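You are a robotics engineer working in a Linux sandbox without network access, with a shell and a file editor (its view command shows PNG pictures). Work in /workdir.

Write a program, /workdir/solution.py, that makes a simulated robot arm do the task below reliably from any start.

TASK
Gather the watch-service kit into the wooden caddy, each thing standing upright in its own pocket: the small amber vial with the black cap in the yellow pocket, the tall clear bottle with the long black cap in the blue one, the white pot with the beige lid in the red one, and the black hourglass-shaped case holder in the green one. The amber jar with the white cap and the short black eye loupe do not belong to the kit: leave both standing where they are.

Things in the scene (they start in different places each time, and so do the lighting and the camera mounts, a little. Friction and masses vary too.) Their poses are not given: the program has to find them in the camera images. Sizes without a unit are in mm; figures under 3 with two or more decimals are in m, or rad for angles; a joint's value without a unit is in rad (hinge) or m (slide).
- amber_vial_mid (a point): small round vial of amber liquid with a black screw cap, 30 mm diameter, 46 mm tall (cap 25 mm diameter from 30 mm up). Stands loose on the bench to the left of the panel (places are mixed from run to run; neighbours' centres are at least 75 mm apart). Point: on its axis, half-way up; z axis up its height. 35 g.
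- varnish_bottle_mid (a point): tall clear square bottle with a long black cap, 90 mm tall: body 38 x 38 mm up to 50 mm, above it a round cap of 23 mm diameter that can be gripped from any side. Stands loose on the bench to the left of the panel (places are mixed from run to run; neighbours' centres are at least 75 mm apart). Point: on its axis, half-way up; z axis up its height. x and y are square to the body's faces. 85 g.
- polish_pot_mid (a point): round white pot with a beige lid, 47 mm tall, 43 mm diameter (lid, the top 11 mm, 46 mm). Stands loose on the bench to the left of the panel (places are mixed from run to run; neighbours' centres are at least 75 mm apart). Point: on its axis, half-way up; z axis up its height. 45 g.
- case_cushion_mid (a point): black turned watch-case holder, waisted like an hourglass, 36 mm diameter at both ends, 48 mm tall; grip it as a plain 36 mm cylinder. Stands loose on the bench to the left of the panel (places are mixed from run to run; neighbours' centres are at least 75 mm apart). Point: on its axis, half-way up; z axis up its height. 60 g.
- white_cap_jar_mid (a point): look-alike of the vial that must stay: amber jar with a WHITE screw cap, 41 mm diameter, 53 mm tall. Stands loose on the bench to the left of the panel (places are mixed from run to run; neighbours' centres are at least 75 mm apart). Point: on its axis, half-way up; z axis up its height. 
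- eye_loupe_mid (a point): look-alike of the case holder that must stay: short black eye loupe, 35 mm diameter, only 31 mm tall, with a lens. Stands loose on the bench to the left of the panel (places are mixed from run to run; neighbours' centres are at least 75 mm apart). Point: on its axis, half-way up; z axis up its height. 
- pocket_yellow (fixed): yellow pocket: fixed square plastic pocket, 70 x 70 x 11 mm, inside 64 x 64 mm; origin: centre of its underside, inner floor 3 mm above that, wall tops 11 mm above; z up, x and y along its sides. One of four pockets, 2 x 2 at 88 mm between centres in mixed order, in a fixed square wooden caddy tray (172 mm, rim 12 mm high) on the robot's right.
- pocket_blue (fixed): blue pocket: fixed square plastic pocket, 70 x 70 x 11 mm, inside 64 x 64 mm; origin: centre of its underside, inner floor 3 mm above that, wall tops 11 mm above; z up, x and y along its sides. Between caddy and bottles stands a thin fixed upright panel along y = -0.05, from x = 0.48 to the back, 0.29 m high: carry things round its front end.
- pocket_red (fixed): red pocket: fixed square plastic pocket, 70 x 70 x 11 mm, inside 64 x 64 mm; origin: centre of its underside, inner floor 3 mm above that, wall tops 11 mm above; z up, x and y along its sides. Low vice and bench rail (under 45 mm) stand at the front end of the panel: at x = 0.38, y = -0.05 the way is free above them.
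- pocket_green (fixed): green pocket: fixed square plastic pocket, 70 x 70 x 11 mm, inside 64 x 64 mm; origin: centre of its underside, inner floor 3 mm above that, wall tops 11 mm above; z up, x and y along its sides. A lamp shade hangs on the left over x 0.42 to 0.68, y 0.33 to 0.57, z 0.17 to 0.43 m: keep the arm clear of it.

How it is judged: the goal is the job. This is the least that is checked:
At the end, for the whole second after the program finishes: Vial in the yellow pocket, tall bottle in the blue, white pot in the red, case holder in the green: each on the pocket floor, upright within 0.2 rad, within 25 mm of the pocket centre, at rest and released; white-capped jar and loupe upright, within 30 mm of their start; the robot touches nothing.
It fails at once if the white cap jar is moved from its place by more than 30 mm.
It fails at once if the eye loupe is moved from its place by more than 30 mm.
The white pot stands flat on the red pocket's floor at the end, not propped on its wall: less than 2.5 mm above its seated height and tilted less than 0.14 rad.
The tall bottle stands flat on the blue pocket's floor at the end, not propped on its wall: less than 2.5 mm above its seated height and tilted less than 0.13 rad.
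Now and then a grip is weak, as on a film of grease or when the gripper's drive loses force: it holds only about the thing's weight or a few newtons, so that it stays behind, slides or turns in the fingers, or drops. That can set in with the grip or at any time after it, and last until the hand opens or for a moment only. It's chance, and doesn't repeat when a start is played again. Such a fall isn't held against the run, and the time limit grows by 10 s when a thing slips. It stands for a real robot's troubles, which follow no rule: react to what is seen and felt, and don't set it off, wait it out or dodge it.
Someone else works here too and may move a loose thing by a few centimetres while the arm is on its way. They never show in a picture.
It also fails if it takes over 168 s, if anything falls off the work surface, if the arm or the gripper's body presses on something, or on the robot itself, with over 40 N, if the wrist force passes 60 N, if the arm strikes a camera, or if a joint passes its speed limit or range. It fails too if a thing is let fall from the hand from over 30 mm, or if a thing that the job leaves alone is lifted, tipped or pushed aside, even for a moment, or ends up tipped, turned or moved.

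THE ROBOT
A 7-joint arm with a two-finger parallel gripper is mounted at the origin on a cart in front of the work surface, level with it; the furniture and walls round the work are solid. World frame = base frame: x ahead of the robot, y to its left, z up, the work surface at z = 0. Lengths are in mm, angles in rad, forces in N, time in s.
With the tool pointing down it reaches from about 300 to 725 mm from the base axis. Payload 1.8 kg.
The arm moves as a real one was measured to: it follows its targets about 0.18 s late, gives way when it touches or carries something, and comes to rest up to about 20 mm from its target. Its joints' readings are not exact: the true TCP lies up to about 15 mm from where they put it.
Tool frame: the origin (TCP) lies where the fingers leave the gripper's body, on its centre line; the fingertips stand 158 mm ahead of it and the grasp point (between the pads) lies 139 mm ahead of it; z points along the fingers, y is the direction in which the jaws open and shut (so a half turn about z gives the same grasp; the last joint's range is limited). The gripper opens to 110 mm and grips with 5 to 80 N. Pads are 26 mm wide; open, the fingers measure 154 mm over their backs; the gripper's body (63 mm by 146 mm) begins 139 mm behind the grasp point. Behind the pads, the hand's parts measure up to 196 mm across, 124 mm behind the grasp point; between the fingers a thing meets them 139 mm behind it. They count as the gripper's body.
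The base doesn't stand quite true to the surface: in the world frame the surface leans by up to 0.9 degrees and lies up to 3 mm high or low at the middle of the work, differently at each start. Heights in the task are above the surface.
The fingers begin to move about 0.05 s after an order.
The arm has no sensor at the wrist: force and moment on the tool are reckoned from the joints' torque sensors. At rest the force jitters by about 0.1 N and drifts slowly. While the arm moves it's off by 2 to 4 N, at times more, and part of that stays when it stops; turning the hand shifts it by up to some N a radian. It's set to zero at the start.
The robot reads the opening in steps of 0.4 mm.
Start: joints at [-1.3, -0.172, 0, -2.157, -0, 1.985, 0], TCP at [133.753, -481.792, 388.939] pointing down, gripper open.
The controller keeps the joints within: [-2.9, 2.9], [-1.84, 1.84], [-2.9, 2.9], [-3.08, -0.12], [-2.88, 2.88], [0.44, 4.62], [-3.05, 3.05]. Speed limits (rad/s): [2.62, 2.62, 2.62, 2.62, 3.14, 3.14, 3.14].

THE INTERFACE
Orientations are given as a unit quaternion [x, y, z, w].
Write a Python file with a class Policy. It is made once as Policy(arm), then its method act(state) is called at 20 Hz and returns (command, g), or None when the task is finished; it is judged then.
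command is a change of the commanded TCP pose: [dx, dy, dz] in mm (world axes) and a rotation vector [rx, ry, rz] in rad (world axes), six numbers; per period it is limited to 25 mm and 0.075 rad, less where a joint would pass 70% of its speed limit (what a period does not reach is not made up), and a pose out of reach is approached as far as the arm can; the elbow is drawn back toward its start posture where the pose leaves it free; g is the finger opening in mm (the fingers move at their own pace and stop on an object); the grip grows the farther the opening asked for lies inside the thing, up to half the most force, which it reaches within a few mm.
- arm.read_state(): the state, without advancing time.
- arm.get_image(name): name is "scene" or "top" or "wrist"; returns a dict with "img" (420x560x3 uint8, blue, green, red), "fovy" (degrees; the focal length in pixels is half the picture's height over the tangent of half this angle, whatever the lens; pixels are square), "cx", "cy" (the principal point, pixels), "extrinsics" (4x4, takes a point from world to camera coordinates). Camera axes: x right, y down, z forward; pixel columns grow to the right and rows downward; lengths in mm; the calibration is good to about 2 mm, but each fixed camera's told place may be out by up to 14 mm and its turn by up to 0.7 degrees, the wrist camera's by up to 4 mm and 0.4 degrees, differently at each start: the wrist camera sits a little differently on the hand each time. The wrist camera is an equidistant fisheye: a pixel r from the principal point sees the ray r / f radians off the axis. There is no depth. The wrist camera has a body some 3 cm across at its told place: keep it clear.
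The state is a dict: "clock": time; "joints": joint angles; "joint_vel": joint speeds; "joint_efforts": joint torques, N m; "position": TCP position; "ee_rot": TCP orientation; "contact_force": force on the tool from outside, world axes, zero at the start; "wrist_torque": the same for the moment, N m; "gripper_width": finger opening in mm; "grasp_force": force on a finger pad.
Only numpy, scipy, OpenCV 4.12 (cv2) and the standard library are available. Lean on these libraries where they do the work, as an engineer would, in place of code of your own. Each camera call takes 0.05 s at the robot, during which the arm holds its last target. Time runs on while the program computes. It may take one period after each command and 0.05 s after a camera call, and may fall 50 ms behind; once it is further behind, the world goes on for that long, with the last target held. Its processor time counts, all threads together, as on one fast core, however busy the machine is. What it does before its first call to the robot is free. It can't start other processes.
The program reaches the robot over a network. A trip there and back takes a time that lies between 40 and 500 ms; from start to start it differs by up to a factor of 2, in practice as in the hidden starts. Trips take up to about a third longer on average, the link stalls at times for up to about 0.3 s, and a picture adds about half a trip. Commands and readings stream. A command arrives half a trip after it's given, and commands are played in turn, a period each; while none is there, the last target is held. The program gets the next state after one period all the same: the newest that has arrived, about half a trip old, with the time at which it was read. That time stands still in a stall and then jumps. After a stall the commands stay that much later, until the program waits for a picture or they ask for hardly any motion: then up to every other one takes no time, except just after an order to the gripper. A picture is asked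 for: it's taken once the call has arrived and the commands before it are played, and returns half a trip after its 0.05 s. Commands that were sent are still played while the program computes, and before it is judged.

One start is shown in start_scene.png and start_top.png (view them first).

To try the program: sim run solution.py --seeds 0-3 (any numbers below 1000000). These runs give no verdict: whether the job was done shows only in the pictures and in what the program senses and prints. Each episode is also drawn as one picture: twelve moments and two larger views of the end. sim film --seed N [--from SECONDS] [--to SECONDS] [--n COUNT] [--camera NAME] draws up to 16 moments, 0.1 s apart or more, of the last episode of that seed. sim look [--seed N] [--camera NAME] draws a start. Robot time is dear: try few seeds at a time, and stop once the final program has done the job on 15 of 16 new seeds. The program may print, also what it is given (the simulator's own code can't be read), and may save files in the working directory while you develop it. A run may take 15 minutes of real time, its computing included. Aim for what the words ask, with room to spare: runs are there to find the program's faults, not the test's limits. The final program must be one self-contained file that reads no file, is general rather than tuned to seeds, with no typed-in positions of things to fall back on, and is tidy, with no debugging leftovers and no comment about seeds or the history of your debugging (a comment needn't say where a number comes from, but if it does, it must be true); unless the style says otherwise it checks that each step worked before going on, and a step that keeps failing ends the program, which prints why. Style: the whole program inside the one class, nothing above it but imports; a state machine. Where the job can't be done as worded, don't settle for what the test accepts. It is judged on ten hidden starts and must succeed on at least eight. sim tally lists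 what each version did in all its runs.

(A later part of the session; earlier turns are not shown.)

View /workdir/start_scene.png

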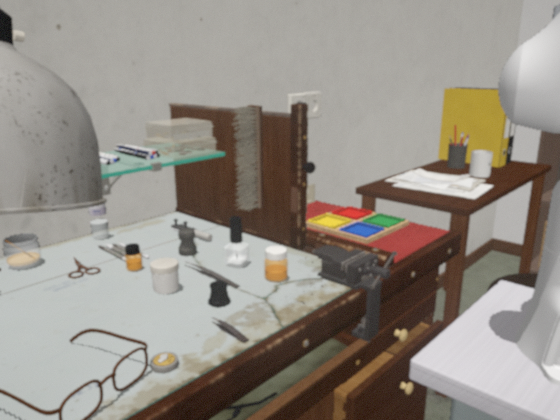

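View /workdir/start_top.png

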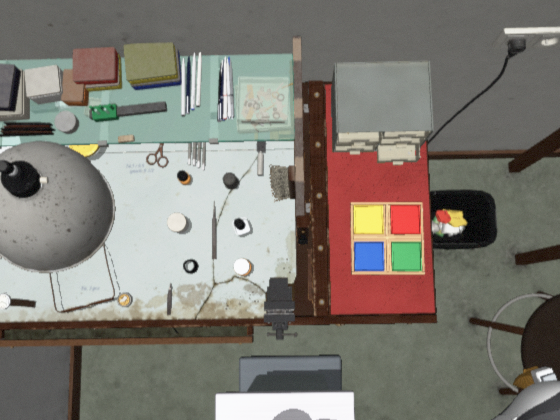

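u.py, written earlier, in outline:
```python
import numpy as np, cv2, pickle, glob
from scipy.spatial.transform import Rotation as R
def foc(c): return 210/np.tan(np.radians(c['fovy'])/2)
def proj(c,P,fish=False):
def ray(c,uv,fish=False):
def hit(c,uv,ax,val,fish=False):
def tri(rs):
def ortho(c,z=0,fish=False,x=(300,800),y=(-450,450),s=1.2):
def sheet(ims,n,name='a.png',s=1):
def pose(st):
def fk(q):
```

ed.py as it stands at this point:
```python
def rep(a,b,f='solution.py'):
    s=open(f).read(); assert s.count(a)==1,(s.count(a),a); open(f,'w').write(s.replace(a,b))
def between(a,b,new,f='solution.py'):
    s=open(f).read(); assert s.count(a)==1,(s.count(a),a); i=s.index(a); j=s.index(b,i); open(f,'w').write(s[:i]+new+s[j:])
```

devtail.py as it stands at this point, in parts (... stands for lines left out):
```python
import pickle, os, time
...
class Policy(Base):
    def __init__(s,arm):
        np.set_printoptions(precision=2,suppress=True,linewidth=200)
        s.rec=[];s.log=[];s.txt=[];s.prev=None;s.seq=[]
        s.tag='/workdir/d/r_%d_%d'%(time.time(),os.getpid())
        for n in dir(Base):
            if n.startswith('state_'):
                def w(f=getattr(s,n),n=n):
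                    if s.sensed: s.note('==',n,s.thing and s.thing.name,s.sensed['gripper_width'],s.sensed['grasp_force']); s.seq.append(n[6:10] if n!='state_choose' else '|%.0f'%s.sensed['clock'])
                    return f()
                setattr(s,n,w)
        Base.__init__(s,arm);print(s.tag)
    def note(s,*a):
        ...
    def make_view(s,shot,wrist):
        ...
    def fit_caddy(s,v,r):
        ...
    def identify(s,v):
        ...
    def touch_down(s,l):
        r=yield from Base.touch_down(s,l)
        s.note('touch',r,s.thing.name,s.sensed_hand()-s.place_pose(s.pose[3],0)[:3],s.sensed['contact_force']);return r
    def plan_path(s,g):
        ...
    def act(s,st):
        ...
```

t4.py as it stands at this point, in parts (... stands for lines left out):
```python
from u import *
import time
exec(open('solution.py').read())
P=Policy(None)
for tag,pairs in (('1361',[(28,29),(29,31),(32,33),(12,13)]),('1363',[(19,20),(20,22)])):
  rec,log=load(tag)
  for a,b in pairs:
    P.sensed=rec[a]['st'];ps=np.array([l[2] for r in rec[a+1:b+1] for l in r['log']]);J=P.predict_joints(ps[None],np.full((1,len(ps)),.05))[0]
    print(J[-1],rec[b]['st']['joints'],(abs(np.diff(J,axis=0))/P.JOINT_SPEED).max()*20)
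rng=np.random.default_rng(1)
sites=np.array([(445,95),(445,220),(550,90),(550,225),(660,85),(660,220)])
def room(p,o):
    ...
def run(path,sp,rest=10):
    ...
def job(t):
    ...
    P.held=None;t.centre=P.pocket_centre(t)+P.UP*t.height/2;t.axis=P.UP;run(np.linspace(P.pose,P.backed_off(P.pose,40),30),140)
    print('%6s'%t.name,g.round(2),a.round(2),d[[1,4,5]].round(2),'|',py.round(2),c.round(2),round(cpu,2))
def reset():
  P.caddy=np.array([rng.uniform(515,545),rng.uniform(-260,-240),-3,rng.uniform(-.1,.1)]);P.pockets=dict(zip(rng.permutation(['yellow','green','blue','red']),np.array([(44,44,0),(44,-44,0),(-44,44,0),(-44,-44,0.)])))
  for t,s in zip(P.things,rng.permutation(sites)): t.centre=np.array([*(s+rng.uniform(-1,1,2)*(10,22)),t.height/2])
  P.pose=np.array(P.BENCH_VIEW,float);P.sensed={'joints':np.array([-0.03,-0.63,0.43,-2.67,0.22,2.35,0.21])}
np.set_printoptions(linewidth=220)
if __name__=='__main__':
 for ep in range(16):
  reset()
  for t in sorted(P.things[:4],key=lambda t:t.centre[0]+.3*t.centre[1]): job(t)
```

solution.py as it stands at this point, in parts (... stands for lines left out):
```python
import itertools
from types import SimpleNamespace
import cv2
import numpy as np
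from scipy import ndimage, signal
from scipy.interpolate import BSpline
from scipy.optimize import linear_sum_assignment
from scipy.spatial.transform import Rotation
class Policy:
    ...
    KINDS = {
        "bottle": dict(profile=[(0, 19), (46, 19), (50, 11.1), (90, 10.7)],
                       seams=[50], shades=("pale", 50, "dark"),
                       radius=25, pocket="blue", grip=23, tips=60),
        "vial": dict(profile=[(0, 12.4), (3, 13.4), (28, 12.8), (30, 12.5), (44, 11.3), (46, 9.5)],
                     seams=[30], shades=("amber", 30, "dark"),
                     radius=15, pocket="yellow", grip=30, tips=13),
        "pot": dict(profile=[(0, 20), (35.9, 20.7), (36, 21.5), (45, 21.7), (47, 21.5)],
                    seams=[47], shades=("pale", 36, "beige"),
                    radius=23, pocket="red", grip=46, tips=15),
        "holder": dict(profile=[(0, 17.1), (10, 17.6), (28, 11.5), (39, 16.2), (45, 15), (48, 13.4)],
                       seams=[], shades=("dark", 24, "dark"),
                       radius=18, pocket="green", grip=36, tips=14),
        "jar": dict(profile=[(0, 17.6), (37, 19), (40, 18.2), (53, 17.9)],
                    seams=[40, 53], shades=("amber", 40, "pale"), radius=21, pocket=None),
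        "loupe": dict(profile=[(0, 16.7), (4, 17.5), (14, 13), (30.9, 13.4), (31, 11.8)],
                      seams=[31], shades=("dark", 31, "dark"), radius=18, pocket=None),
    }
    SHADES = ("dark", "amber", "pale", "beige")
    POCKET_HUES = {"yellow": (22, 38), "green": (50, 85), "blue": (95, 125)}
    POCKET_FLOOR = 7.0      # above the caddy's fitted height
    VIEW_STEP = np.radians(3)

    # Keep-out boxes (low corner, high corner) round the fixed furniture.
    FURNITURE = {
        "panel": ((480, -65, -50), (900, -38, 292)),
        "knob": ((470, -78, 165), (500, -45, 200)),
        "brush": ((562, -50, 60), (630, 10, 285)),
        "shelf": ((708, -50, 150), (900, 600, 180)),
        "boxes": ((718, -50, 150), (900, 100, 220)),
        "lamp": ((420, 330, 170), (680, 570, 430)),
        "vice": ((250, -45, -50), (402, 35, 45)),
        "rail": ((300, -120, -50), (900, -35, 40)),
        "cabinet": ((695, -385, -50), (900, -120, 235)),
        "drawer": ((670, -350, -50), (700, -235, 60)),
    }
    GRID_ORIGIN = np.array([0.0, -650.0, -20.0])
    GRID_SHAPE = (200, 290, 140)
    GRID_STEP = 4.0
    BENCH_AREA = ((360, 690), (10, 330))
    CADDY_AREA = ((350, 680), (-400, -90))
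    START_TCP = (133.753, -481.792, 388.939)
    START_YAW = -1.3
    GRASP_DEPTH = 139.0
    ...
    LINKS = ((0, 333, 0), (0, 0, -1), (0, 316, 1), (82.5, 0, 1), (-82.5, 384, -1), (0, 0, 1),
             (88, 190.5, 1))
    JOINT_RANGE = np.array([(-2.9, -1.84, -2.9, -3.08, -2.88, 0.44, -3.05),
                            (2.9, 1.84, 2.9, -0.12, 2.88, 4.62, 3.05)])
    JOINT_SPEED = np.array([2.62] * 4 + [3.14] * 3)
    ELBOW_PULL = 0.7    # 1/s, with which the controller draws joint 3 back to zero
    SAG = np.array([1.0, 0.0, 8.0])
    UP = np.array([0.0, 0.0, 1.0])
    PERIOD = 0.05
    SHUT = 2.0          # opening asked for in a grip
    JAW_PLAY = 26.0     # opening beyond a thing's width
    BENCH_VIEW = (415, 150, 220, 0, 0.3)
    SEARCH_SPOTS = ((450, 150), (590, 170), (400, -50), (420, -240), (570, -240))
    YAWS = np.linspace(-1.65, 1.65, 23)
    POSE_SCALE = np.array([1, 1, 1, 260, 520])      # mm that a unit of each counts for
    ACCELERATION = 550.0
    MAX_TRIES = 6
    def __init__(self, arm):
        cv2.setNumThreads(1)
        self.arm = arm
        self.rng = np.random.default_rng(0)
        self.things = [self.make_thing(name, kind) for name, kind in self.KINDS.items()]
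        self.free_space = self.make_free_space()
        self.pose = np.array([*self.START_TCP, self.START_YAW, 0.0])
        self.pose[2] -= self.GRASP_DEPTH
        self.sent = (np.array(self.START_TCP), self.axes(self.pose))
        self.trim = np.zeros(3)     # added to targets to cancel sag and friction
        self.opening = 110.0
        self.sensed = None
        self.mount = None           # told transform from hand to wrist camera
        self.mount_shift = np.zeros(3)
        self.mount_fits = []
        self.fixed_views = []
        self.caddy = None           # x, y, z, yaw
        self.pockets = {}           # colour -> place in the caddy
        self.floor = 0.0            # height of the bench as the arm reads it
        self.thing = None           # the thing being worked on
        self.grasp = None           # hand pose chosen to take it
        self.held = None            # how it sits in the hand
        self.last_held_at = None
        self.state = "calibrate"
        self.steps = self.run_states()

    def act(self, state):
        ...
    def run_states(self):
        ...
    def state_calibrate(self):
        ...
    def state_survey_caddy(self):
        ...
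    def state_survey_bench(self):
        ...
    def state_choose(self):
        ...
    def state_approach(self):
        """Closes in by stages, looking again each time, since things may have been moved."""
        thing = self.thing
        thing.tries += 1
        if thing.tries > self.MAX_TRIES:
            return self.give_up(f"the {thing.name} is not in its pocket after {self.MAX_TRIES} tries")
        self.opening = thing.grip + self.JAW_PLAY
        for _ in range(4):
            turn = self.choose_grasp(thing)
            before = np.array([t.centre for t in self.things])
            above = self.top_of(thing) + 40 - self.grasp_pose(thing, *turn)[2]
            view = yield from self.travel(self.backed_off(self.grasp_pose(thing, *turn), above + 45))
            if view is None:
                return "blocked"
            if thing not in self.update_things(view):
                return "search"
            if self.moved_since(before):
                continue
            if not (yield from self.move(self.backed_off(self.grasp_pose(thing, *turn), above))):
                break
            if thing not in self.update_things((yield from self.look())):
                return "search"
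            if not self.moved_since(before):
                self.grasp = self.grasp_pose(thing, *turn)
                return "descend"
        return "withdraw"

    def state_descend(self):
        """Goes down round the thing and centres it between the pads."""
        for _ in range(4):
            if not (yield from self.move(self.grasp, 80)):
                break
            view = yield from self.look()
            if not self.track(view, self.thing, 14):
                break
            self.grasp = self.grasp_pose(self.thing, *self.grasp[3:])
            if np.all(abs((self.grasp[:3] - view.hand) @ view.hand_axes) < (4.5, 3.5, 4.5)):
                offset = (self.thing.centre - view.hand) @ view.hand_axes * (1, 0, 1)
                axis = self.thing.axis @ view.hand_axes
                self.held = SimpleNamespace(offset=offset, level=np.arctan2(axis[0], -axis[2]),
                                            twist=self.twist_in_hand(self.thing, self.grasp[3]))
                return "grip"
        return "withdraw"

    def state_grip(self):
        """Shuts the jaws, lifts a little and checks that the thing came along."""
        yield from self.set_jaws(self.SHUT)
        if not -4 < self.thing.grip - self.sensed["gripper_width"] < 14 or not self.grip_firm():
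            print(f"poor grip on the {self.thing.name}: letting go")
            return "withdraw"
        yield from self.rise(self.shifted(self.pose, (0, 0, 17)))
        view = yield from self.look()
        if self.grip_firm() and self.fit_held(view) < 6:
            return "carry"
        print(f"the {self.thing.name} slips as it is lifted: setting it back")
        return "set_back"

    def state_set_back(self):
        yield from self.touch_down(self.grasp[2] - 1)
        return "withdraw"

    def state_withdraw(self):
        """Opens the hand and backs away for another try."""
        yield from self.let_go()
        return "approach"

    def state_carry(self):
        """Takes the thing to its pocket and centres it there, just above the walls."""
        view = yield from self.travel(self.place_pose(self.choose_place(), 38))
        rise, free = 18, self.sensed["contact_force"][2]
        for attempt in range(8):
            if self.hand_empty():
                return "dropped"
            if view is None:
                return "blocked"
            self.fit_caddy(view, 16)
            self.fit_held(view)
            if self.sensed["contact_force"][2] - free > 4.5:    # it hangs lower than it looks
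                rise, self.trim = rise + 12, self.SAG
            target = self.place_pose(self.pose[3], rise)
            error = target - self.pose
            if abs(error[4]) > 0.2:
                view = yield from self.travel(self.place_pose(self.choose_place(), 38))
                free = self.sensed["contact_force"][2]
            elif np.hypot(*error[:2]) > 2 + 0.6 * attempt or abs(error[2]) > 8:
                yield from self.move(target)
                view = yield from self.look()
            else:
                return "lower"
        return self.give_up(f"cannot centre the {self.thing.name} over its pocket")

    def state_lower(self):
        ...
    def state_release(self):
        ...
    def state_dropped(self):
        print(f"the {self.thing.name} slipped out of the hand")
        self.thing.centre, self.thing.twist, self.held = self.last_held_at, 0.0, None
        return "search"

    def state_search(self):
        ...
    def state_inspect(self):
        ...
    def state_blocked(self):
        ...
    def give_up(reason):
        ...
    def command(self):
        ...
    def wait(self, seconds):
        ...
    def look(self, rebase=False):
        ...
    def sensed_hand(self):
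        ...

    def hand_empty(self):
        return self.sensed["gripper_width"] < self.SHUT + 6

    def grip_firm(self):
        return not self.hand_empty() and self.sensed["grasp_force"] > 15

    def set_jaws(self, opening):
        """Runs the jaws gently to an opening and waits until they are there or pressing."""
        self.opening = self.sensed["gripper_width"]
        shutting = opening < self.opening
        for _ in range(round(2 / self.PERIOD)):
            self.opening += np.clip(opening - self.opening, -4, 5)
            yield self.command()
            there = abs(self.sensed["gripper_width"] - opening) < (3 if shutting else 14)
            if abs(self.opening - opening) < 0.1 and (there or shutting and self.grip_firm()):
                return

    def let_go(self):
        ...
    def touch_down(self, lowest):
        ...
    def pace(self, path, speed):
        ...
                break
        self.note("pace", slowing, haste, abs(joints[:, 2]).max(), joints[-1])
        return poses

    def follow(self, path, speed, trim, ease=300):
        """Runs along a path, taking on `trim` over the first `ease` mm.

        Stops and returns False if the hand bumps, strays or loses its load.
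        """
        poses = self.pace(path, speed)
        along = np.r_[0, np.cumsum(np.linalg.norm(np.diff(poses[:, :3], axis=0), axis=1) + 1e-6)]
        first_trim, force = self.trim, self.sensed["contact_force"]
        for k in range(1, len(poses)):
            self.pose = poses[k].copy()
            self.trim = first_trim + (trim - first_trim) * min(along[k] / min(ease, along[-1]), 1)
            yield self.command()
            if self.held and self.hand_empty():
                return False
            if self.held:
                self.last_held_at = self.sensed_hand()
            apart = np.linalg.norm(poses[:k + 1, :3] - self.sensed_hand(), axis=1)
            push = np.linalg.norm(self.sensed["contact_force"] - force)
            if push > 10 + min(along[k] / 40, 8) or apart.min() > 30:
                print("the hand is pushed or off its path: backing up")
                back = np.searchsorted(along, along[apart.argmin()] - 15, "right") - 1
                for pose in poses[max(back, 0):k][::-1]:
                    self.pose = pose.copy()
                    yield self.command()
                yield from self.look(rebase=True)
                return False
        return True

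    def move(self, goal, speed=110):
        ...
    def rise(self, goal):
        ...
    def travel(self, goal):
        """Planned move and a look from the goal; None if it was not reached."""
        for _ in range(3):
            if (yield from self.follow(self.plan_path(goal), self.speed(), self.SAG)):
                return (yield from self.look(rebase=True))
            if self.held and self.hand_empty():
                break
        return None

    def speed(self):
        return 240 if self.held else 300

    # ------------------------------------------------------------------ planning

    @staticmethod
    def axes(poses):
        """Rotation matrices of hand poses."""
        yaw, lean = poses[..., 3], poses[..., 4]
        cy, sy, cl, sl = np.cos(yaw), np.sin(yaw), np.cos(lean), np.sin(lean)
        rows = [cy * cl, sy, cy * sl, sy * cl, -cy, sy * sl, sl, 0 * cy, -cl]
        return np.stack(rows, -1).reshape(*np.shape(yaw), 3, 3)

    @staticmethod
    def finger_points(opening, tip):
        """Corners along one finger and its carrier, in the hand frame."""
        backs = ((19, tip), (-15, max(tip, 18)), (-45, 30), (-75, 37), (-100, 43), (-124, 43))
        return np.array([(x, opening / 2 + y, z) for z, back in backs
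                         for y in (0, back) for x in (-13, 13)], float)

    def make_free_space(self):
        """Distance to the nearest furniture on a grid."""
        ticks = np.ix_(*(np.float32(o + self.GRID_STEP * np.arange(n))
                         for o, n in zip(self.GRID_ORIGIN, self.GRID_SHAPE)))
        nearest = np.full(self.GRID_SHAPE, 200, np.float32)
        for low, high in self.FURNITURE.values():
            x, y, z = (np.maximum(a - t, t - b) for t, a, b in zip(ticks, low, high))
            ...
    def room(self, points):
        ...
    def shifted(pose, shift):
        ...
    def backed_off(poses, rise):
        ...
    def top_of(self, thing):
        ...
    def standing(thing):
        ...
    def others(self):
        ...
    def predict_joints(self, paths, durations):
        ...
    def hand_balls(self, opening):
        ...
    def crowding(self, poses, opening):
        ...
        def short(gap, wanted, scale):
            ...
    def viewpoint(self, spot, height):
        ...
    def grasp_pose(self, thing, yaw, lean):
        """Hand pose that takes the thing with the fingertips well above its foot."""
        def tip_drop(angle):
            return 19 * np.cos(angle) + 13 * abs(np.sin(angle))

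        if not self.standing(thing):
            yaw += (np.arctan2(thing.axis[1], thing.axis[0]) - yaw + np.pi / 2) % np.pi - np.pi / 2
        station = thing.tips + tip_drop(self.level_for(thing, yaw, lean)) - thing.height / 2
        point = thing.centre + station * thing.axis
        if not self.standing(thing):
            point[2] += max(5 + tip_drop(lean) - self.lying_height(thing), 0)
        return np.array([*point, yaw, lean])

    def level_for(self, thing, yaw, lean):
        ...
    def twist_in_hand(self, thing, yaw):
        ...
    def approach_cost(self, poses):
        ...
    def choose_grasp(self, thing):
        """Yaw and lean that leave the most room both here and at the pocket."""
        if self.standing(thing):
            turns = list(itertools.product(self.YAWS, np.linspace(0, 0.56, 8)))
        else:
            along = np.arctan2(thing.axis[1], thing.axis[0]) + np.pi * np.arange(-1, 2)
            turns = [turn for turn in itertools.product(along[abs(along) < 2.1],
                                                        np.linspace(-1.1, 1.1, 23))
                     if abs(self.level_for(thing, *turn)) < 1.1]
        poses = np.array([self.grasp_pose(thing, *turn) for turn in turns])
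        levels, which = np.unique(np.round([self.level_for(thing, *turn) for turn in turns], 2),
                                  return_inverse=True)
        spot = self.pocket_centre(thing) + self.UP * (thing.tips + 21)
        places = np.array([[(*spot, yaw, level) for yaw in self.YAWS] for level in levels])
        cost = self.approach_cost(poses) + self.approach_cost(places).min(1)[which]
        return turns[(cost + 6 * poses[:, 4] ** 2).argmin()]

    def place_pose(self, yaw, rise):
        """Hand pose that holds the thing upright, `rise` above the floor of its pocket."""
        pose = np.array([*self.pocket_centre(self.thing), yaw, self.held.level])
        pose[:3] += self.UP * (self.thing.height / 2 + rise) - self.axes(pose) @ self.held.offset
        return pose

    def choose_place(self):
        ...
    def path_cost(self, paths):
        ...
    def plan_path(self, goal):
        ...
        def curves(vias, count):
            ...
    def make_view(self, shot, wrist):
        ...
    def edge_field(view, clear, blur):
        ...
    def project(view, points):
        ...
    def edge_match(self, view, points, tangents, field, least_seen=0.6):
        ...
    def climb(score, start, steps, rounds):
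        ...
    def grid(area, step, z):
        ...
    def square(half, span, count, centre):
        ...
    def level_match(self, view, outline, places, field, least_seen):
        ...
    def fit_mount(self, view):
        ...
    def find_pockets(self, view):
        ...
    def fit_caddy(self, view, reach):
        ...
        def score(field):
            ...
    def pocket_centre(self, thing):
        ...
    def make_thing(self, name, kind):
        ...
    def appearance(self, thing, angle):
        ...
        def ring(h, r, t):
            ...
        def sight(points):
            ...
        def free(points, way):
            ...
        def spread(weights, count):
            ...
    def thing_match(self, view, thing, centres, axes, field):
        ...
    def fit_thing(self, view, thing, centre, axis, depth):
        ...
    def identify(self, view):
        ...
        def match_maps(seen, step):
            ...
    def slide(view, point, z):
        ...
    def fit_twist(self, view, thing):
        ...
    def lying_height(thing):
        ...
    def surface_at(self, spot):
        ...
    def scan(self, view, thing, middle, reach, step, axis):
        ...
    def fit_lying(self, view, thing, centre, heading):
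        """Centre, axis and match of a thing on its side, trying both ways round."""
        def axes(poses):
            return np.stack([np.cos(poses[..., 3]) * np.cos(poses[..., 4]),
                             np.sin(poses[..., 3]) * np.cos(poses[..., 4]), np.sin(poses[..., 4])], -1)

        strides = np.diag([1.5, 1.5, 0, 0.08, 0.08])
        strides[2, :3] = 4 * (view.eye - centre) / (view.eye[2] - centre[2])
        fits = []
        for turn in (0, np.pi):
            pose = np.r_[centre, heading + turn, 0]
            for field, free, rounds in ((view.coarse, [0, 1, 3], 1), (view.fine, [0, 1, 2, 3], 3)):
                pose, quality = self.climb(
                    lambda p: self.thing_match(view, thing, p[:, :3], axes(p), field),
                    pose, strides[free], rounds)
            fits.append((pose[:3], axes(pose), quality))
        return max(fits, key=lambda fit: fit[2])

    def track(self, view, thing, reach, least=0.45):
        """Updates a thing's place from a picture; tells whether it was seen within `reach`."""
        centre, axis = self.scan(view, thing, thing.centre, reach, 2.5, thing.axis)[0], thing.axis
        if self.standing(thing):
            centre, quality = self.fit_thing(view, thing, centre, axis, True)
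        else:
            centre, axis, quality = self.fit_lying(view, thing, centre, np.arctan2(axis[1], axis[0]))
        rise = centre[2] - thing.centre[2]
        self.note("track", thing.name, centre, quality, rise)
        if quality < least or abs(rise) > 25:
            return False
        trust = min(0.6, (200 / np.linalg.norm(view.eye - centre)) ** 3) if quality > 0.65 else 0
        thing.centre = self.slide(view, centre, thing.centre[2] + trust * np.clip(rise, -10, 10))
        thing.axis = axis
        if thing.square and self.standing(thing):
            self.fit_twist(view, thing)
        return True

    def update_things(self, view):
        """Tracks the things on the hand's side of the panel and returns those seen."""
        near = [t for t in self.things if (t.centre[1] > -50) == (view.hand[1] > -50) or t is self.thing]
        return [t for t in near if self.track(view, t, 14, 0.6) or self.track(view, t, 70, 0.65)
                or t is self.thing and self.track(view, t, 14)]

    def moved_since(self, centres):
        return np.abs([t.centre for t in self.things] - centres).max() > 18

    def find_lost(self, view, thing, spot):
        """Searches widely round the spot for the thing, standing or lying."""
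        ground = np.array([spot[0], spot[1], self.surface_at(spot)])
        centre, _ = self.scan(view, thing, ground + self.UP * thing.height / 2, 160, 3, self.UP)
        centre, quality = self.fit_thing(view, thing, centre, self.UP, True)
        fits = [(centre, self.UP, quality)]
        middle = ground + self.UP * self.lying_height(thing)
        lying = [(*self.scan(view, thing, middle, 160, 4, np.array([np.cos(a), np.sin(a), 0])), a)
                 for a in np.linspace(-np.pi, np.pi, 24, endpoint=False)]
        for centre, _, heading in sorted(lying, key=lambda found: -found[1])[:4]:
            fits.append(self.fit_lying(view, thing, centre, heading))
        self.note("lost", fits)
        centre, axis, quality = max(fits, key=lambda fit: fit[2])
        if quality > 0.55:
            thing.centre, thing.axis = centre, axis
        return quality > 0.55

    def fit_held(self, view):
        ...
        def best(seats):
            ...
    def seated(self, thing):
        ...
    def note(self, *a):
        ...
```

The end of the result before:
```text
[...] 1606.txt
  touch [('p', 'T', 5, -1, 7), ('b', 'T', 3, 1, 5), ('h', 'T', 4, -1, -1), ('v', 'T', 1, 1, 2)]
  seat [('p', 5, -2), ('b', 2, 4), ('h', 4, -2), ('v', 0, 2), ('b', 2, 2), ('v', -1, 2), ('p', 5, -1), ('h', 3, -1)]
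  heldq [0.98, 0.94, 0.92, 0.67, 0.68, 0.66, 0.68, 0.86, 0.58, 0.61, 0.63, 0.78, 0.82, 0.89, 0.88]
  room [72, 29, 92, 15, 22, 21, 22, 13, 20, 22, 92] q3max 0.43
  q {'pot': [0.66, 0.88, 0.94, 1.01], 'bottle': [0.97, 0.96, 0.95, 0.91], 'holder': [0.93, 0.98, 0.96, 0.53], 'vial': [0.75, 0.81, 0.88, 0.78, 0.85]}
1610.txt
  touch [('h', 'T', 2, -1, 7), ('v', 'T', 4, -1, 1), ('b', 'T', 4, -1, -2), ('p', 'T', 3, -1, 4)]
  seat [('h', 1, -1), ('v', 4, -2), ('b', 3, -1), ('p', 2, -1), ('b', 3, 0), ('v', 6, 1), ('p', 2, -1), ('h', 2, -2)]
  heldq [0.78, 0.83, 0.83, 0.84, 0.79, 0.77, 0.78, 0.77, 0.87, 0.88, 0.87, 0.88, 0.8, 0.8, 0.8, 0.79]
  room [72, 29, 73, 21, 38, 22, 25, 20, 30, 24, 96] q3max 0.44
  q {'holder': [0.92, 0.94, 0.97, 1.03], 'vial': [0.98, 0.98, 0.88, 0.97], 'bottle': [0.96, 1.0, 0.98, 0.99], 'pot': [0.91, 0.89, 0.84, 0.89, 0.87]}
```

```bash
cd /workdir; ls pics | tail -8; grep -B12 -A6 "== state_set_back" d/r_*1607.txt | grep -v "track [vphjl]"; grep -E "path|pace" d/r_*1606.txt | grep -A1 path; python3 -c "
from u import *
ims=[]
for t in ('1604','1607','1606','1610'):
  rec,log=load(t);ims.append(rec[-1]['shot']['img'])
rec,log=load('1607')
k=[i for i,r in enumerate(rec) if r['state']=='grip' and r['thing']=='bottle']
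ims+=[cv2.resize(rec[i]['shot']['img'][180:320,205:392],(560,420)) for i in (k[0]-1,k[0],k[1]-1,k[1])]
sheet(ims,4,s=.8)
"; cp $(ls -t pics/film_*_4.png | head -1) b.png
```

View /workdir/a.png

View /workdir/b.png

```text
film_7_3.png
look_1.png
look_2.png
look_3.png
look_4.png
look_5.png
part_0_2.png
part_1_1.png
31.02 == state_descend bottle 49.14 0.00
31.02 pace 1 0.06 0.13 [ 0.29  0.22  0.09 -2.17 -0.01  2.47 -0.21]
32.42 pic 16 pose [540.07 223.66  77.89   0.6    0.08] err [-1.01  0.38  0.43] F [-3.46 -1.29 -2.43] q [ 0.3   0.23  0.09 -2.15 -0.01  2.44 -0.2 ]
32.42 track bottle [540.58 226.03  48.91] 0.93 6.00
32.42 == state_grip bottle 49.14 0.00
33.08 pace 1 0.05 0.08 [ 0.32  0.19  0.07 -2.17  0.01  2.43 -0.22]
34.02 pic 17 pose [539.07 224.04  95.32   0.6    0.08] err [ 5.67  1.03 -0.64] F [-2.62 -0.42 -2.78] q [ 0.33  0.2   0.06 -2.15 -0.01  2.44 -0.2 ]
34.02 == state_set_back bottle 20.03 9.36
36.23 touch False bottle [ 86.96 526.73  -1.78] [-2.38 -1.64 -1.72]
36.23 == state_withdraw bottle 20.79 9.36
36.57 pace 1 0.10 0.04 [ 0.35  0.1   0.03 -2.12  0.02  2.3  -0.23]
37.38 == state_approach bottle 49.14 0.00
37.38 path [526.48 218.95 176.35   0.45   0.16] room 36.00 crowd 0.00 zmax 191.98 cpu 0.19
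37.38 pace 1 0.15 0.03 [ 0.37 -0.03  0.02 -2.24  0.01  2.37 -0.07]
0.00 path [ 502.9 -239.   150.     0.     0. ] room 72.11 crowd 0.00 zmax 249.94 cpu 0.17
0.00 pace 1 0.13 0.29 [-0.71  0.09  0.27 -2.11 -0.03  2.2  -0.42]
3.91 path [415.  150.  220.    0.    0.3] room 28.64 crowd 0.02 zmax 230.39 cpu 0.17
3.91 pace 1 0.34 0.52 [-0.11 -0.66  0.52 -2.69  0.3   2.37  0.17]
7.08 path [440.56 209.23 132.67   1.5    0.32] room 92.00 crowd 0.00 zmax 222.98 cpu 0.21
7.08 pace 1 0.44 0.43 [ 0.47 -0.16 -0.17 -2.52  0.42  2.44 -1.51]
--
14.92 path [ 632.71 -305.92   82.41    0.      0.3 ] room 15.00 crowd 1.31 zmax 117.07 cpu 0.71
14.92 pace 1 0.28 0.30 [-0.23  0.43 -0.27 -1.93  0.46  2.57 -0.83]
--
25.17 path [542.87 105.22 175.67  -0.6    0.08] room 22.00 crowd 0.02 zmax 194.43 cpu 0.20
25.17 pace 1 0.35 0.48 [-0.21  0.    0.43 -2.17 -0.08  2.23  0.86]
--
33.05 path [ 546.24 -296.58  121.72   -0.6     0.06] room 21.17 crowd 0.29 zmax 186.53 cpu 0.41
33.05 pace 1 0.32 0.32 [-0.26  0.27 -0.24 -1.97  0.08  2.29  0.05]
--
43.31 path [531.17 208.61 134.56   1.2    0.32] room 22.20 crowd 0.01 zmax 178.24 cpu 0.20
43.31 pace 1 0.35 0.09 [ 0.25  0.02  0.03 -2.32  0.43  2.5  -1.24]
--
51.83 path [ 642.9  -218.74   83.21   -0.15    0.3 ] room 12.81 crowd 2.12 zmax 116.69 cpu 0.63
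51.83 pace 1 0.31 0.22 [-0.15  0.34 -0.2  -2.07  0.26  2.69 -0.39]
--
63.32 path [617.27 115.17 131.83  -0.75   0.48] room 20.12 crowd 0.17 zmax 172.68 cpu 0.20
63.32 pace 1 0.40 0.52 [-0.07  0.2   0.42 -2.14 -0.79  2.4   1.65]
--
72.08 path [ 558.37 -202.93   81.85    1.05    0.47] room 21.54 crowd 1.72 zmax 128.85 cpu 0.57
72.08 pace 1 0.47 0.64 [-0.16  0.35 -0.41 -2.03  0.76  2.18 -2.1 ]
--
83.52 path [ 513.39 -256.89  140.      0.      0.  ] room 91.72 crowd 2.51 zmax 151.91 cpu 0.60
83.52 pace 1 0.42 0.07 [-0.45  0.15 -0.01 -2.06  0.    2.21 -0.47]
```

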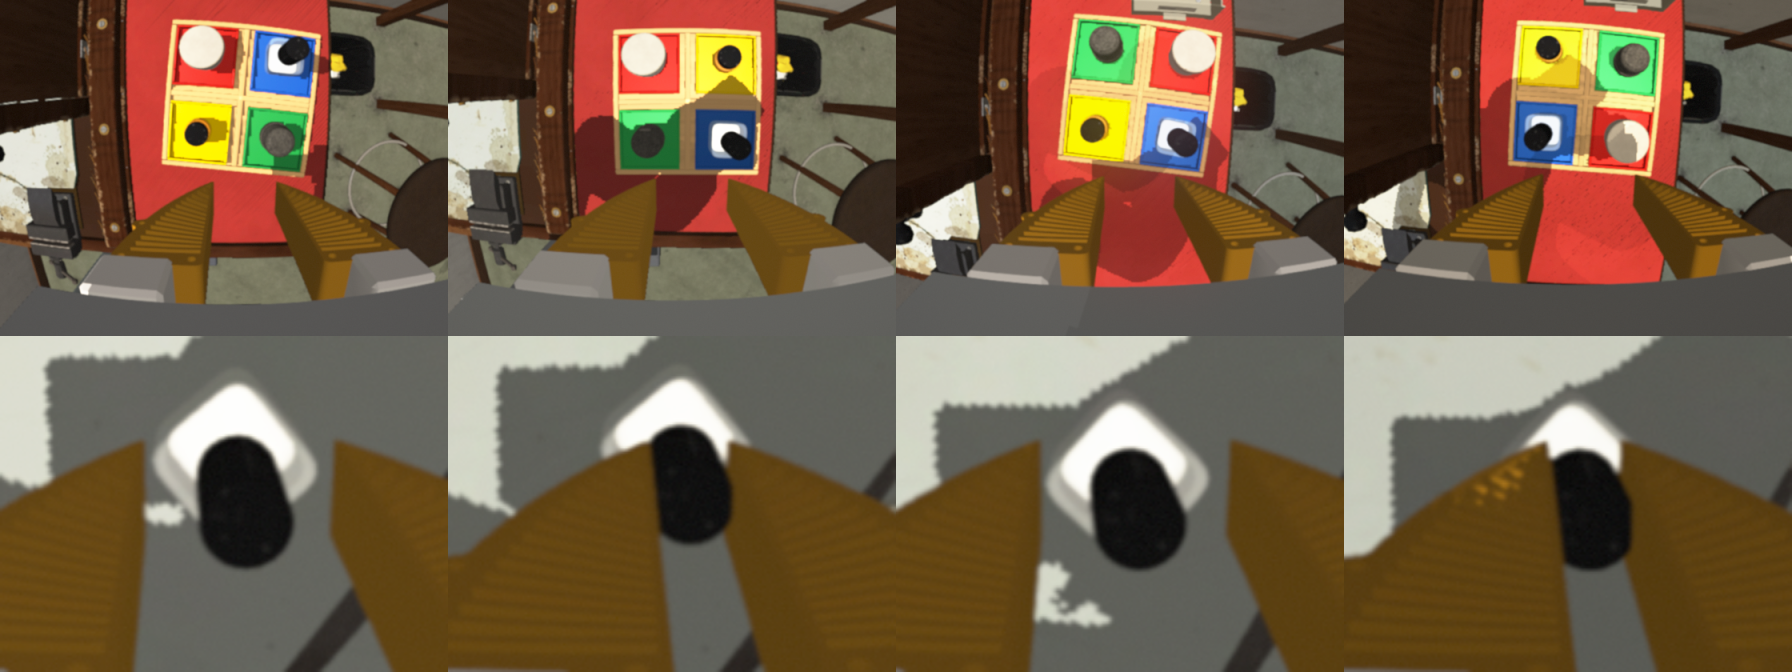

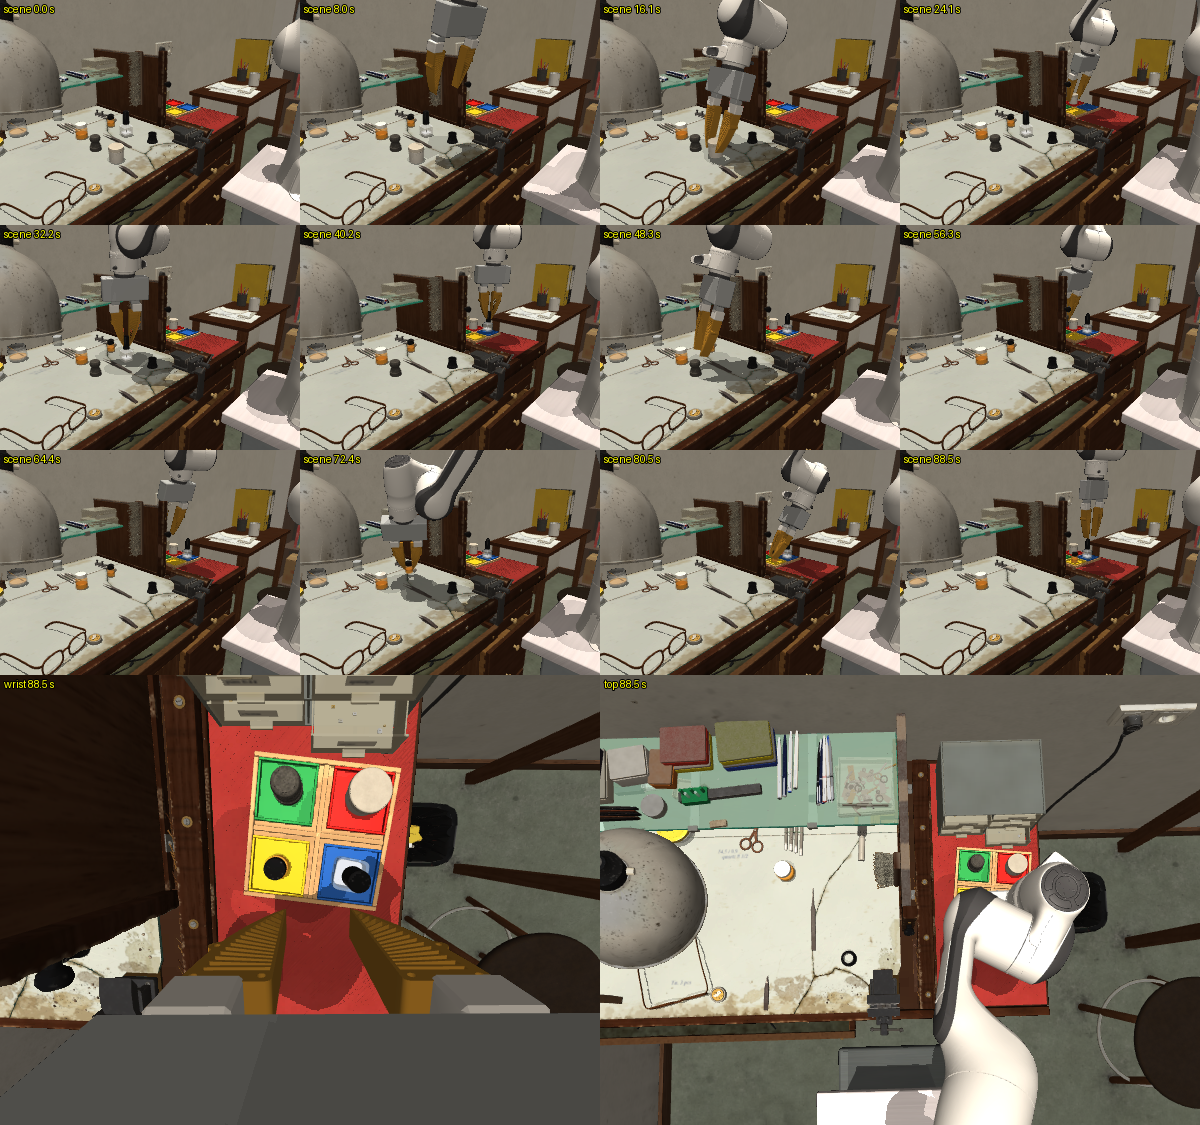

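```bash
cd /workdir; python3 -c "
from u import *
rec,log=load('1607')
for l in log:
  if 32.8<l[0]<34.4 or 36<l[0]<36.6: print(round(l[0],2),l[1],l[3].round(1),l[4].round(1),round(l[5],1),round(l[6],1),round(l[7]))
for t in ('1361','1604','1607','1606','1610'):
  rec,log=load(t);print(t,[(r['thing'][0],round(r['st']['gripper_width']),round(r['st']['grasp_force'])) for r in rec if r['held']])
"; sim tally
```

```text
32.83 grip [539.3 223.8  78.3] [-3.4 -1.5 -2.1] 34.4 0.0 17
32.88 grip [539.3 223.8  78.3] [-3.3 -1.6 -2.2] 30.2 0.0 13
32.93 grip [539.3 223.7  78.3] [-3.1 -1.5 -2. ] 26.5 0.0 9
32.98 grip [539.3 223.7  78.3] [-3.3 -1.3 -1.3] 22.3 1.1 5
33.02 grip [539.4 223.7  78.3] [-3.4 -0.9 -0.9] 20.0 40.0 2
33.08 grip [539.5 223.7  78.3] [-3.5 -0.7 -0.4] 20.0 40.0 2
33.12 grip [539.5 223.7  78.3] [-3.5 -0.8 -0.1] 20.0 40.0 2
33.17 grip [539.5 223.7  78.3] [-3.5 -0.8  0. ] 20.0 40.0 2
33.23 grip [539.5 223.8  78.3] [-3.4 -0.7 -0.1] 20.0 40.0 2
33.28 grip [539.5 223.8  78.2] [-3.4 -0.6  0.1] 20.0 40.0 2
33.33 grip [539.5 223.8  78.3] [-3.3 -0.7 -0.1] 20.0 40.0 2
33.38 grip [539.5 223.8  78.3] [-3.3 -0.9 -1.9] 20.0 40.0 2
33.43 grip [539.6 223.8  78.5] [-3.1 -1.1 -3. ] 20.0 40.0 2
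33.48 grip [539.8 223.7  78.9] [-3.2 -0.7 -3.7] 20.0 40.0 2
33.53 grip [540.5 223.7  80.3] [-2.6 -1.5 -4.4] 20.8 11.6 2
33.58 grip [541.4 223.9  82.5] [-3.4 -1.3 -3.5] 20.8 9.6 2
33.63 grip [542.5 224.2  85.1] [-3.5 -0.8 -4.5] 20.8 9.4 2
33.68 grip [543.6 224.5  88. ] [-3.7 -0.2 -4.1] 20.8 9.4 2
33.73 grip [544.5 224.8  90.5] [-2.6 -0.  -3.8] 20.8 9.4 2
33.78 grip [544.9 225.   92.5] [-2.3 -0.8 -3.9] 20.4 9.4 2
33.83 set_back [544.4 225.   94.6] [-2.3 -1.  -3. ] 20.4 9.4 2
34.08 set_back [544.4 225.   94.6] [-2.4 -0.5 -2.8] 20.0 9.4 2
34.12 set_back [544.4 225.   94.6] [-2.4 -0.6 -2.7] 20.0 9.4 2
34.17 set_back [544.4 225.   94.6] [-2.4 -0.4 -2.6] 20.0 9.4 2
34.23 set_back [544.4 225.   94.6] [-2.4 -0.4 -2.6] 20.0 9.4 2
34.27 set_back [544.4 225.   94.6] [-2.4 -0.3 -2.4] 20.0 9.4 2
34.33 set_back [544.3 225.   94.5] [-2.3 -0.3 -2.1] 20.0 9.4 2
34.38 set_back [544.3 225.   94.5] [-2.4 -0.1 -1.8] 20.0 9.4 2
36.02 set_back [534.7 220.3  76.3] [-1.9 -0.9 -1.4] 21.2 9.4 2
36.07 set_back [534.6 220.3  75.9] [-2.1 -1.8 -1.8] 20.8 9.4 2
36.12 set_back [534.6 220.2  75.9] [-1.8 -1.6 -1.4] 20.8 9.4 2
36.17 set_back [534.6 220.2  75.9] [-2.2 -1.6 -1.7] 20.8 9.4 2
36.23 withdraw [534.6 220.2  75.9] [-2.4 -1.6 -1.7] 20.8 9.4 26
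36.27 withdraw [534.6 220.2  75.9] [-2.4 -1.6 -1.7] 20.8 9.4 31
36.33 withdraw [534.6 220.2  75.9] [-2.4 -1.6 -1.7] 20.8 9.4 36
36.38 withdraw [534.6 220.2  75.9] [-2.4 -1.4 -1.6] 21.5 5.1 41
36.42 withdraw [534.5 220.3  75.9] [-2.6 -1.4 -1.5] 24.9 0.0 46
36.47 withdraw [534.5 220.4  75.9] [-2.7 -1.3 -1.7] 28.4 0.0 49
36.52 withdraw [534.4 220.6  75.9] [-2.5 -1.3 -1.9] 34.0 0.0 49
36.57 withdraw [534.4 220.6  75.9] [-2.3 -1.4 -1.9] 38.2 0.0 49
1361 [('v', 25, 40), ('v', 25, 40), ('v', 25, 40), ('v', 25, 40), ('h', 30, 40), ('h', 30, 40), ('h', 30, 40), ('h', 30, 40), ('p', 42, 40), ('p', 42, 40), ('p', 42, 40), ('p', 42, 40), ('b', 20, 40), ('b', 20, 40), ('b', 20, 40), ('b', 20, 40), ('b', 20, 24), ('b', 20, 24), ('b', 20, 24), ('b', 20, 24)]
1604 [('v', 25, 40), ('v', 25, 40), ('v', 25, 40), ('h', 30, 40), ('h', 30, 40), ('h', 30, 40), ('h', 30, 40), ('p', 42, 40), ('p', 42, 40), ('p', 42, 40), ('p', 42, 40), ('p', 42, 40), ('b', 20, 40), ('b', 20, 40), ('b', 20, 40)]
1607 [('p', 42, 40), ('p', 42, 40), ('p', 42, 40), ('p', 42, 40), ('b', 20, 9), ('b', 19, 40), ('b', 19, 40), ('b', 19, 40), ('b', 19, 40), ('h', 28, 39), ('h', 28, 39), ('h', 28, 39), ('h', 28, 39), ('v', 23, 40), ('v', 23, 40), ('v', 23, 40)]
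1606 [('p', 42, 40), ('p', 42, 40), ('p', 42, 40), ('b', 20, 40), ('b', 20, 40), ('b', 20, 40), ('b', 20, 40), ('h', 29, 40), ('h', 29, 40), ('h', 29, 40), ('h', 29, 40), ('v', 25, 40), ('v', 26, 10), ('v', 26, 10), ('v', 26, 10)]
1610 [('h', 30, 40), ('h', 30, 40), ('h', 30, 40), ('h', 30, 40), ('v', 26, 40), ('v', 26, 40), ('v', 26, 40), ('v', 26, 40), ('b', 20, 40), ('b', 20, 40), ('b', 20, 40), ('b', 20, 40), ('p', 42, 40), ('p', 42, 40), ('p', 42, 40), ('p', 42, 40)]
version 1, probe0.py: 1 runs, on seeds 1; peak wrist force 0 N, highest fall 0 mm, largest shift of a thing to be left alone 0 mm
version 2, probe1.py: 1 runs, on seeds 1; peak wrist force 2 N, highest fall 0 mm, largest shift of a thing to be left alone 0 mm
version 3, probe2.py: 1 runs, on seeds 1; peak wrist force 10 N, highest fall 0 mm, largest shift of a thing to be left alone 0 mm
version 4, dev.py: 1 runs, on seeds 1; peak wrist force 25 N, highest fall 0 mm, largest shift of a thing to be left alone 0 mm
version 5, dev.py: 3 runs, on seeds 1-3; peak wrist force 33 N, highest fall 0 mm, largest shift of a thing to be left alone 0 mm
version 6, dev.py: 4 runs, on seeds 2-5; peak wrist force 8 N, highest fall 0 mm, largest shift of a thing to be left alone 0 mm
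The program as it stands hasn't run.
```

```bash
cd /workdir; python3 - <<'E'
from ed import *
from u import *
log,pics=pickle.load(open(glob.glob('d/p2*')[0],'rb'));W=lambda i:pics[i]['wrist']
print('bolts',tri([ray(W(1),(164,80),1),ray(W(3),(113,63),1)]),tri([ray(W(1),(171,231),1),ray(W(3),(127,268),1)]))
rep("POCKET_FLOOR = 7.0","POCKET_FLOOR = 9.0")
rep("    UP = np.array","    CREEP_DRIFT = np.array([2.5, 0.0, 0.0])     # of the hand as it sets a thing down\n    UP = np.array")
rep("pose = np.array([*self.pocket_centre(self.thing), yaw, self.held.level])","spot = self.pocket_centre(self.thing) if spot is None else spot\n        pose = np.array([*(spot - self.CREEP_DRIFT), yaw, self.held.level])")
rep('''def place_pose(self, yaw, rise):
        """Hand pose that holds the thing upright, `rise` above the floor of its pocket."""''','''def place_pose(self, yaw, rise, spot=None):
        """Hand pose that holds the thing upright, `rise` above the spot or its pocket's floor."""''')
between("    def state_descend","    def state_withdraw",'''    def state_descend(self):
        """Goes down round the thing and centres it between the pads."""
        for attempt in range(4):
            if not (yield from self.move(self.grasp, 80)):
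                break
            view = yield from self.look()
            if not self.track(view, self.thing, 14):
                break
            self.grasp = self.grasp_pose(self.thing, *self.grasp[3:])
            error = abs((self.grasp[:3] - view.hand) @ view.hand_axes)
            if np.all(error - 0.5 * attempt < (4.5, 3.5, 4.5)):
                return "grip"
        return "withdraw"

    def state_grip(self):
        """Shuts the jaws, lifts a little and checks that the thing came along."""
        thing = self.thing
        if not self.standing(thing):
            yield from self.touch_down(self.grasp[2] - self.LYING_TIPS + 3)
        axes = Rotation.from_quat(self.sensed["ee_rot"]).as_matrix()
        offset, axis = (thing.centre - self.sensed_hand()) @ axes, thing.axis @ axes
        yield from self.set_jaws(self.SHUT)
        if not -4 < thing.grip - self.sensed["gripper_width"] < 14 or not self.grip_firm():
            print(f"poor grip on the {thing.name}: letting go")
            return "withdraw"
        twist = np.angle(thing.twist) / 4 - self.pose[3] if self.standing(thing) else 0.0
        self.held = SimpleNamespace(offset=offset * (1, 0, 1), twist=twist,
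                                    level=np.arctan2(axis[0], -axis[2]))
        yield from self.rise(self.shifted(self.pose, (0, 0, 17)))
        view = yield from self.look()
        if self.hand_empty():
            return "dropped"
        if self.fit_held(view) < 7 and self.grip_firm():
            return "carry"
        print(f"the {thing.name} slips as it is lifted: setting it back")
        yield from self.touch_down(self.pose[2] - 18)
        return "withdraw"

    def state_set_aside(self):
        """The grip has weakened over the bench: stands the thing on a free spot to regrip it."""
        thing = self.thing
        print(f"the grip on the {thing.name} is weak: setting it down")
        spots = self.grid(((420, 661), (80, 261)), 15, self.floor).reshape(-1, 3)
        poses = np.array([self.place_pose(yaw, 0, spot) for spot in spots for yaw in self.YAWS[::2]])
        detour = np.linalg.norm((poses - self.pose) * self.POSE_SCALE, axis=1)
        pose = poses[(self.approach_cost(poses) + detour / 40).argmin()]
        view = yield from self.travel(self.shifted(pose, (0, 0, 22)))
        if self.hand_empty():
            return "dropped"
        if view is None:
            return "blocked"
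        yield from self.touch_down(pose[2] - 8)
        thing.centre = self.sensed_hand() + self.axes(pose) @ self.held.offset
        thing.centre[2], thing.axis, thing.twist = self.floor + thing.height / 2, self.UP, 0.0
        return "withdraw"

''')
rep('''                return "dropped"
            if view is None:
                return "blocked"
            self.fit_caddy''','''                return "dropped"
            if view is None:
                return "set_aside" if self.trouble == "weak" else "blocked"
            self.fit_caddy''')
rep('''            if self.held and self.hand_empty():
                return False
            if self.held:
                self.last_held_at = self.sensed_hand()
''','''            self.trouble = self.grip_trouble()
            if self.trouble:
                return False
''')
rep('''                print("the hand is pushed''','''                self.trouble = "bump"
                print("the hand is pushed''')
rep('''            if self.held and self.hand_empty():
                break
''','''            if self.trouble != "bump":
                break
''')
rep("Stops and returns False if the hand bumps, strays or loses its load.","Stops and returns False if the hand bumps or strays, or if its grip fails.")
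rep('''    def set_jaws(''','''    def grip_trouble(self):
        """"lost", "weak" (while there is still bench below to set the thing on) or None."""
        if not self.held:
            return None
        if self.hand_empty():
            return "lost"
        self.last_held_at = self.sensed_hand()
        over_bench = self.state == "carry" and self.pose[1] > 20
        return "weak" if over_bench and not self.grip_firm() else None

    def set_jaws(''')
rep('""""lost", "weak" (while there is still bench below to set the thing on) or None."""','"""Whether the load is lost, or held weakly while there is still bench below it."""')
rep("        self.last_held_at = None\n","        self.last_held_at = None\n        self.trouble = None         # why the last move stopped short\n")
rep('''self.last_held_at, 0.0, None
''','''self.last_held_at, 0.0, None
        yield from self.rise(self.shifted(self.pose, (0, 0, 30)))
''')
rep("        yield from self.rise(self.shifted(self.pose, (0, 0, 17)))","        self.last_held_at = thing.centre\n        yield from self.rise(self.shifted(self.pose, (0, 0, 17)))")
rep("max(5 + tip_drop(lean) - self.lying_height(thing), 0)","self.LYING_TIPS + tip_drop(lean) - self.lying_height(thing)")
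rep("    JAW_PLAY =","    LYING_TIPS = 13.0   # fingertip height from which to feel down beside a fallen thing\n    JAW_PLAY =")
between("        def axes(poses):\n            return np.stack([np.cos","    def track(",'''        def axes(poses):
            return np.stack([np.cos(poses[..., 3]), np.sin(poses[..., 3]), 0 * poses[..., 3]], -1)

        strides = np.diag([1.5, 1.5, 0, 0.08])
        strides[2, :3] = 4 * (view.eye - centre) / (view.eye[2] - centre[2])
        fits = []
        for turn in (0, np.pi):
            pose = np.r_[centre, heading + turn]
            for field, free, rounds in ((view.coarse, [0, 1, 3], 1), (view.fine, [0, 1, 2, 3], 3)):
                pose, quality = self.climb(
                    lambda p: self.thing_match(view, thing, p[:, :3], axes(p), field),
                    pose, strides[free], rounds)
            fits.append((pose[:3], axes(pose), quality))
        return fits[int(fits[1][2] > fits[0][2] + 0.05)]

''')
rep('''            turn = self.choose_grasp(thing)
            before = np.array([t.centre for t in self.things])
''','''            turn = self.choose_grasp(thing)
            if turn is None:
                return self.give_up(f"there is no room to take hold of the {thing.name}")
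            before = self.layout()
''')
between("    def moved_since","    def find_lost",'''    def layout(self):
        return np.array([t.centre + t.axis * t.height / 2 for t in self.things])

    def moved_since(self, layout):
        return np.abs(self.layout() - layout).max() > 18

''')
rep('''        return turns[(cost + 6 * poses[:, 4] ** 2).argmin()]''','''        self.note("grasp cost", cost.min())
        return turns[(cost + 6 * poses[:, 4] ** 2).argmin()] if cost.min() < 80 else None''')
rep('''        centre, axis, quality = max(fits, key=lambda fit: fit[2])
        if quality > 0.55:
            thing.centre, thing.axis = centre, axis
        return quality > 0.55
''','''        for centre, axis, quality in sorted(fits, key=lambda fit: -fit[2]):
            rests_at = ground[2] + (thing.height / 2 if axis[2] else self.lying_height(thing))
            if quality > 0.55 and -20 < centre[2] - rests_at < 55:
                thing.centre = self.slide(view, centre, max(centre[2] - 6, rests_at))
                thing.axis = axis
                return True
        return False
''')
rep("        Base.__init__(s,arm);print(s.tag)","        Base.__init__(s,arm);print(s.tag)",'devtail.py')
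rep("s.sensed_hand()-s.place_pose(s.pose[3],0)[:3]","s.sensed_hand()-(s.place_pose(s.pose[3],0)[:3] if s.state=='lower' else 0)",'devtail.py')
E
cat > t5.py <<'E'
src=open('t4.py').read();exec(src[:src.index('for tag,pairs')]+src[src.index('rng=np'):src.index("if __name__")])
for ep in range(24):
    reset();t=P.things[ep%4];a=rng.uniform(-np.pi,np.pi);t.axis=np.array([np.cos(a),np.sin(a),0])
    t.centre=np.array([*[(480,20),(420,-170),(500,-230),(500,160),t.centre[:2],(380,-260)][ep//4],P.lying_height(t)])
    print(round(a,1),end='');P.note=lambda *a:print(' c%.0f'%a[1],end='') if a[0]=='grasp cost' else 0
    try: job(t)
    except TypeError: print('no room');t.axis=P.UP
E
OMP_NUM_THREADS=1 python3 t5.py
```

```text
bolts [ 603.469 -103.916   40.085] [482.658 -98.598  28.454]
-1.5 c43bottle [482.92 -17.72  33.2   -1.49  -1.1 ] [  4.1    0.44   0.27  -2.7  -12.   113.68] [  0.01 -12.    61.88] | [1.5  0.47] [  6.25   0.22   0.35  -2.51 -12.     6.04] 0.55
0.9 c24  vial [488.01  29.84  35.56   0.89  -0.8 ] [ 3.1   0.44  0.31 -2.7  16.   53.67] [ 0.06 10.77  9.59] | [0.6  0.77] [ 4.7   0.55  0.34 -2.76 19.83 24.59] 0.53
0.9 c24   pot [488.64  31.25  35.56   0.92  -0.8 ] [ 3.2   0.44  0.29 -2.7   8.   50.14] [ 0.05  4.47 11.59] | [0.75 0.77] [ 4.6   0.53  0.33 -2.75 19.7  23.27] 0.58
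-1.8 c48holder [476.94   7.54  33.2    1.33   1.1 ] [ 4.15  0.62  0.48 -2.7  -8.   61.54] [  0.19 -12.    47.17] | [ 0.9  -0.47] [  4.8    0.23   0.28  -2.77 -12.    46.77] 0.63
-1.0 c0bottle [ 439.37 -199.77   35.91   -0.99   -0.5 ] [  2.9    0.44   0.4   -2.7   41.   134.56] [  0.04  42.   245.58] | [0.6  1.07] [  5.45   0.04   0.46  -2.43   1.   209.67] 0.21
-1.4 c0  vial [ 422.22 -180.28   35.91   -1.36   -0.5 ] [  3.     0.44   0.27  -2.7   35.57 112.52] [  0.05  30.   216.32] | [0.6  1.07] [  5.95   0.15   0.41  -2.55  23.   206.23] 0.21
2.9 c270no room
-0.9 c2holder [ 426.69 -178.11   35.91   -0.88   -0.5 ] [  2.8    0.44   0.4   -2.7   34.54 114.64] [  0.04  14.   219.24] | [0.6  1.07] [  4.5    0.09   0.44  -2.45  22.   227.97] 0.19
-0.9 c35bottle [ 523.1  -256.98   35.91   -0.86   -0.5 ] [  5.8    0.44   0.4   -2.7   19.65 144.92] [  0.03  15.01 274.71] | [1.35 1.07] [  5.05   0.12   0.43  -2.33  27.   228.89] 0.58
1.7 c88no room
2.9 c40   pot [ 488.41 -226.81   35.91   -0.27    0.5 ] [ 2.2   0.44  0.25 -2.89 23.77 96.22] [  2.08  44.05 186.42] | [-1.65 -1.07] [ 15.1    2.01   0.41  -2.72  39.32 186.63] 0.56
-2.2 c0holder [ 492.96 -240.55   35.56    0.98    0.8 ] [  3.05   0.55   0.48  -2.82  24.76 102.14] [  0.2   78.   258.14] | [-1.65 -0.77] [  5.1    0.21   0.41  -2.29  55.   254.61] 0.2
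2.7 c64bottle [465.94 176.87  34.2   -0.46   1.  ] [ 8.25  0.84  0.16 -2.86 53.67 60.  ] [ 0.32 43.68  5.51] | [-1.65 -0.57] [ 5.65  0.7   0.35 -2.81 22.    0.88] 0.24
1.6 c618no room
-2.7 c102no room
2.1 c220no room
-2.9 c177no room
2.1 c850no room
2.8 c230no room
1.1 c145no room
-2.3 c0bottle [ 356.88 -286.96   35.91    0.86    0.5 ] [ 3.1   0.55  0.42 -2.78 22.36 88.47] [  0.24 126.   337.18] | [-1.65 -1.07] [  5.15   0.23   0.41  -2.55  67.2  263.6 ] 0.19
-0.7 c0  vial [ 388.29 -266.47   35.91   -0.66   -0.5 ] [  2.85   0.44   0.44  -2.7   34.77 104.36] [  0.06 102.   303.17] | [0.6  1.07] [  4.4    0.12   0.43  -2.43  79.   277.73] 0.19
-1.5 c1   pot [ 381.12 -271.96   35.91   -1.48   -0.5 ] [ 3.25  0.44  0.31 -2.72 41.77 81.03] [  0.08 126.   307.53] | [0.6  1.07] [  4.95   0.39   0.42  -2.31  57.58 262.95] 0.2
1.6 c3holder [ 380.04 -249.48   35.91    1.57   -0.5 ] [  3.05   0.44   0.34  -2.72  32.76 117.05] [  0.07  28.   151.93] | [0.6  1.07] [  4.2    0.14   0.32  -2.67  33.33 172.64] 0.19
```

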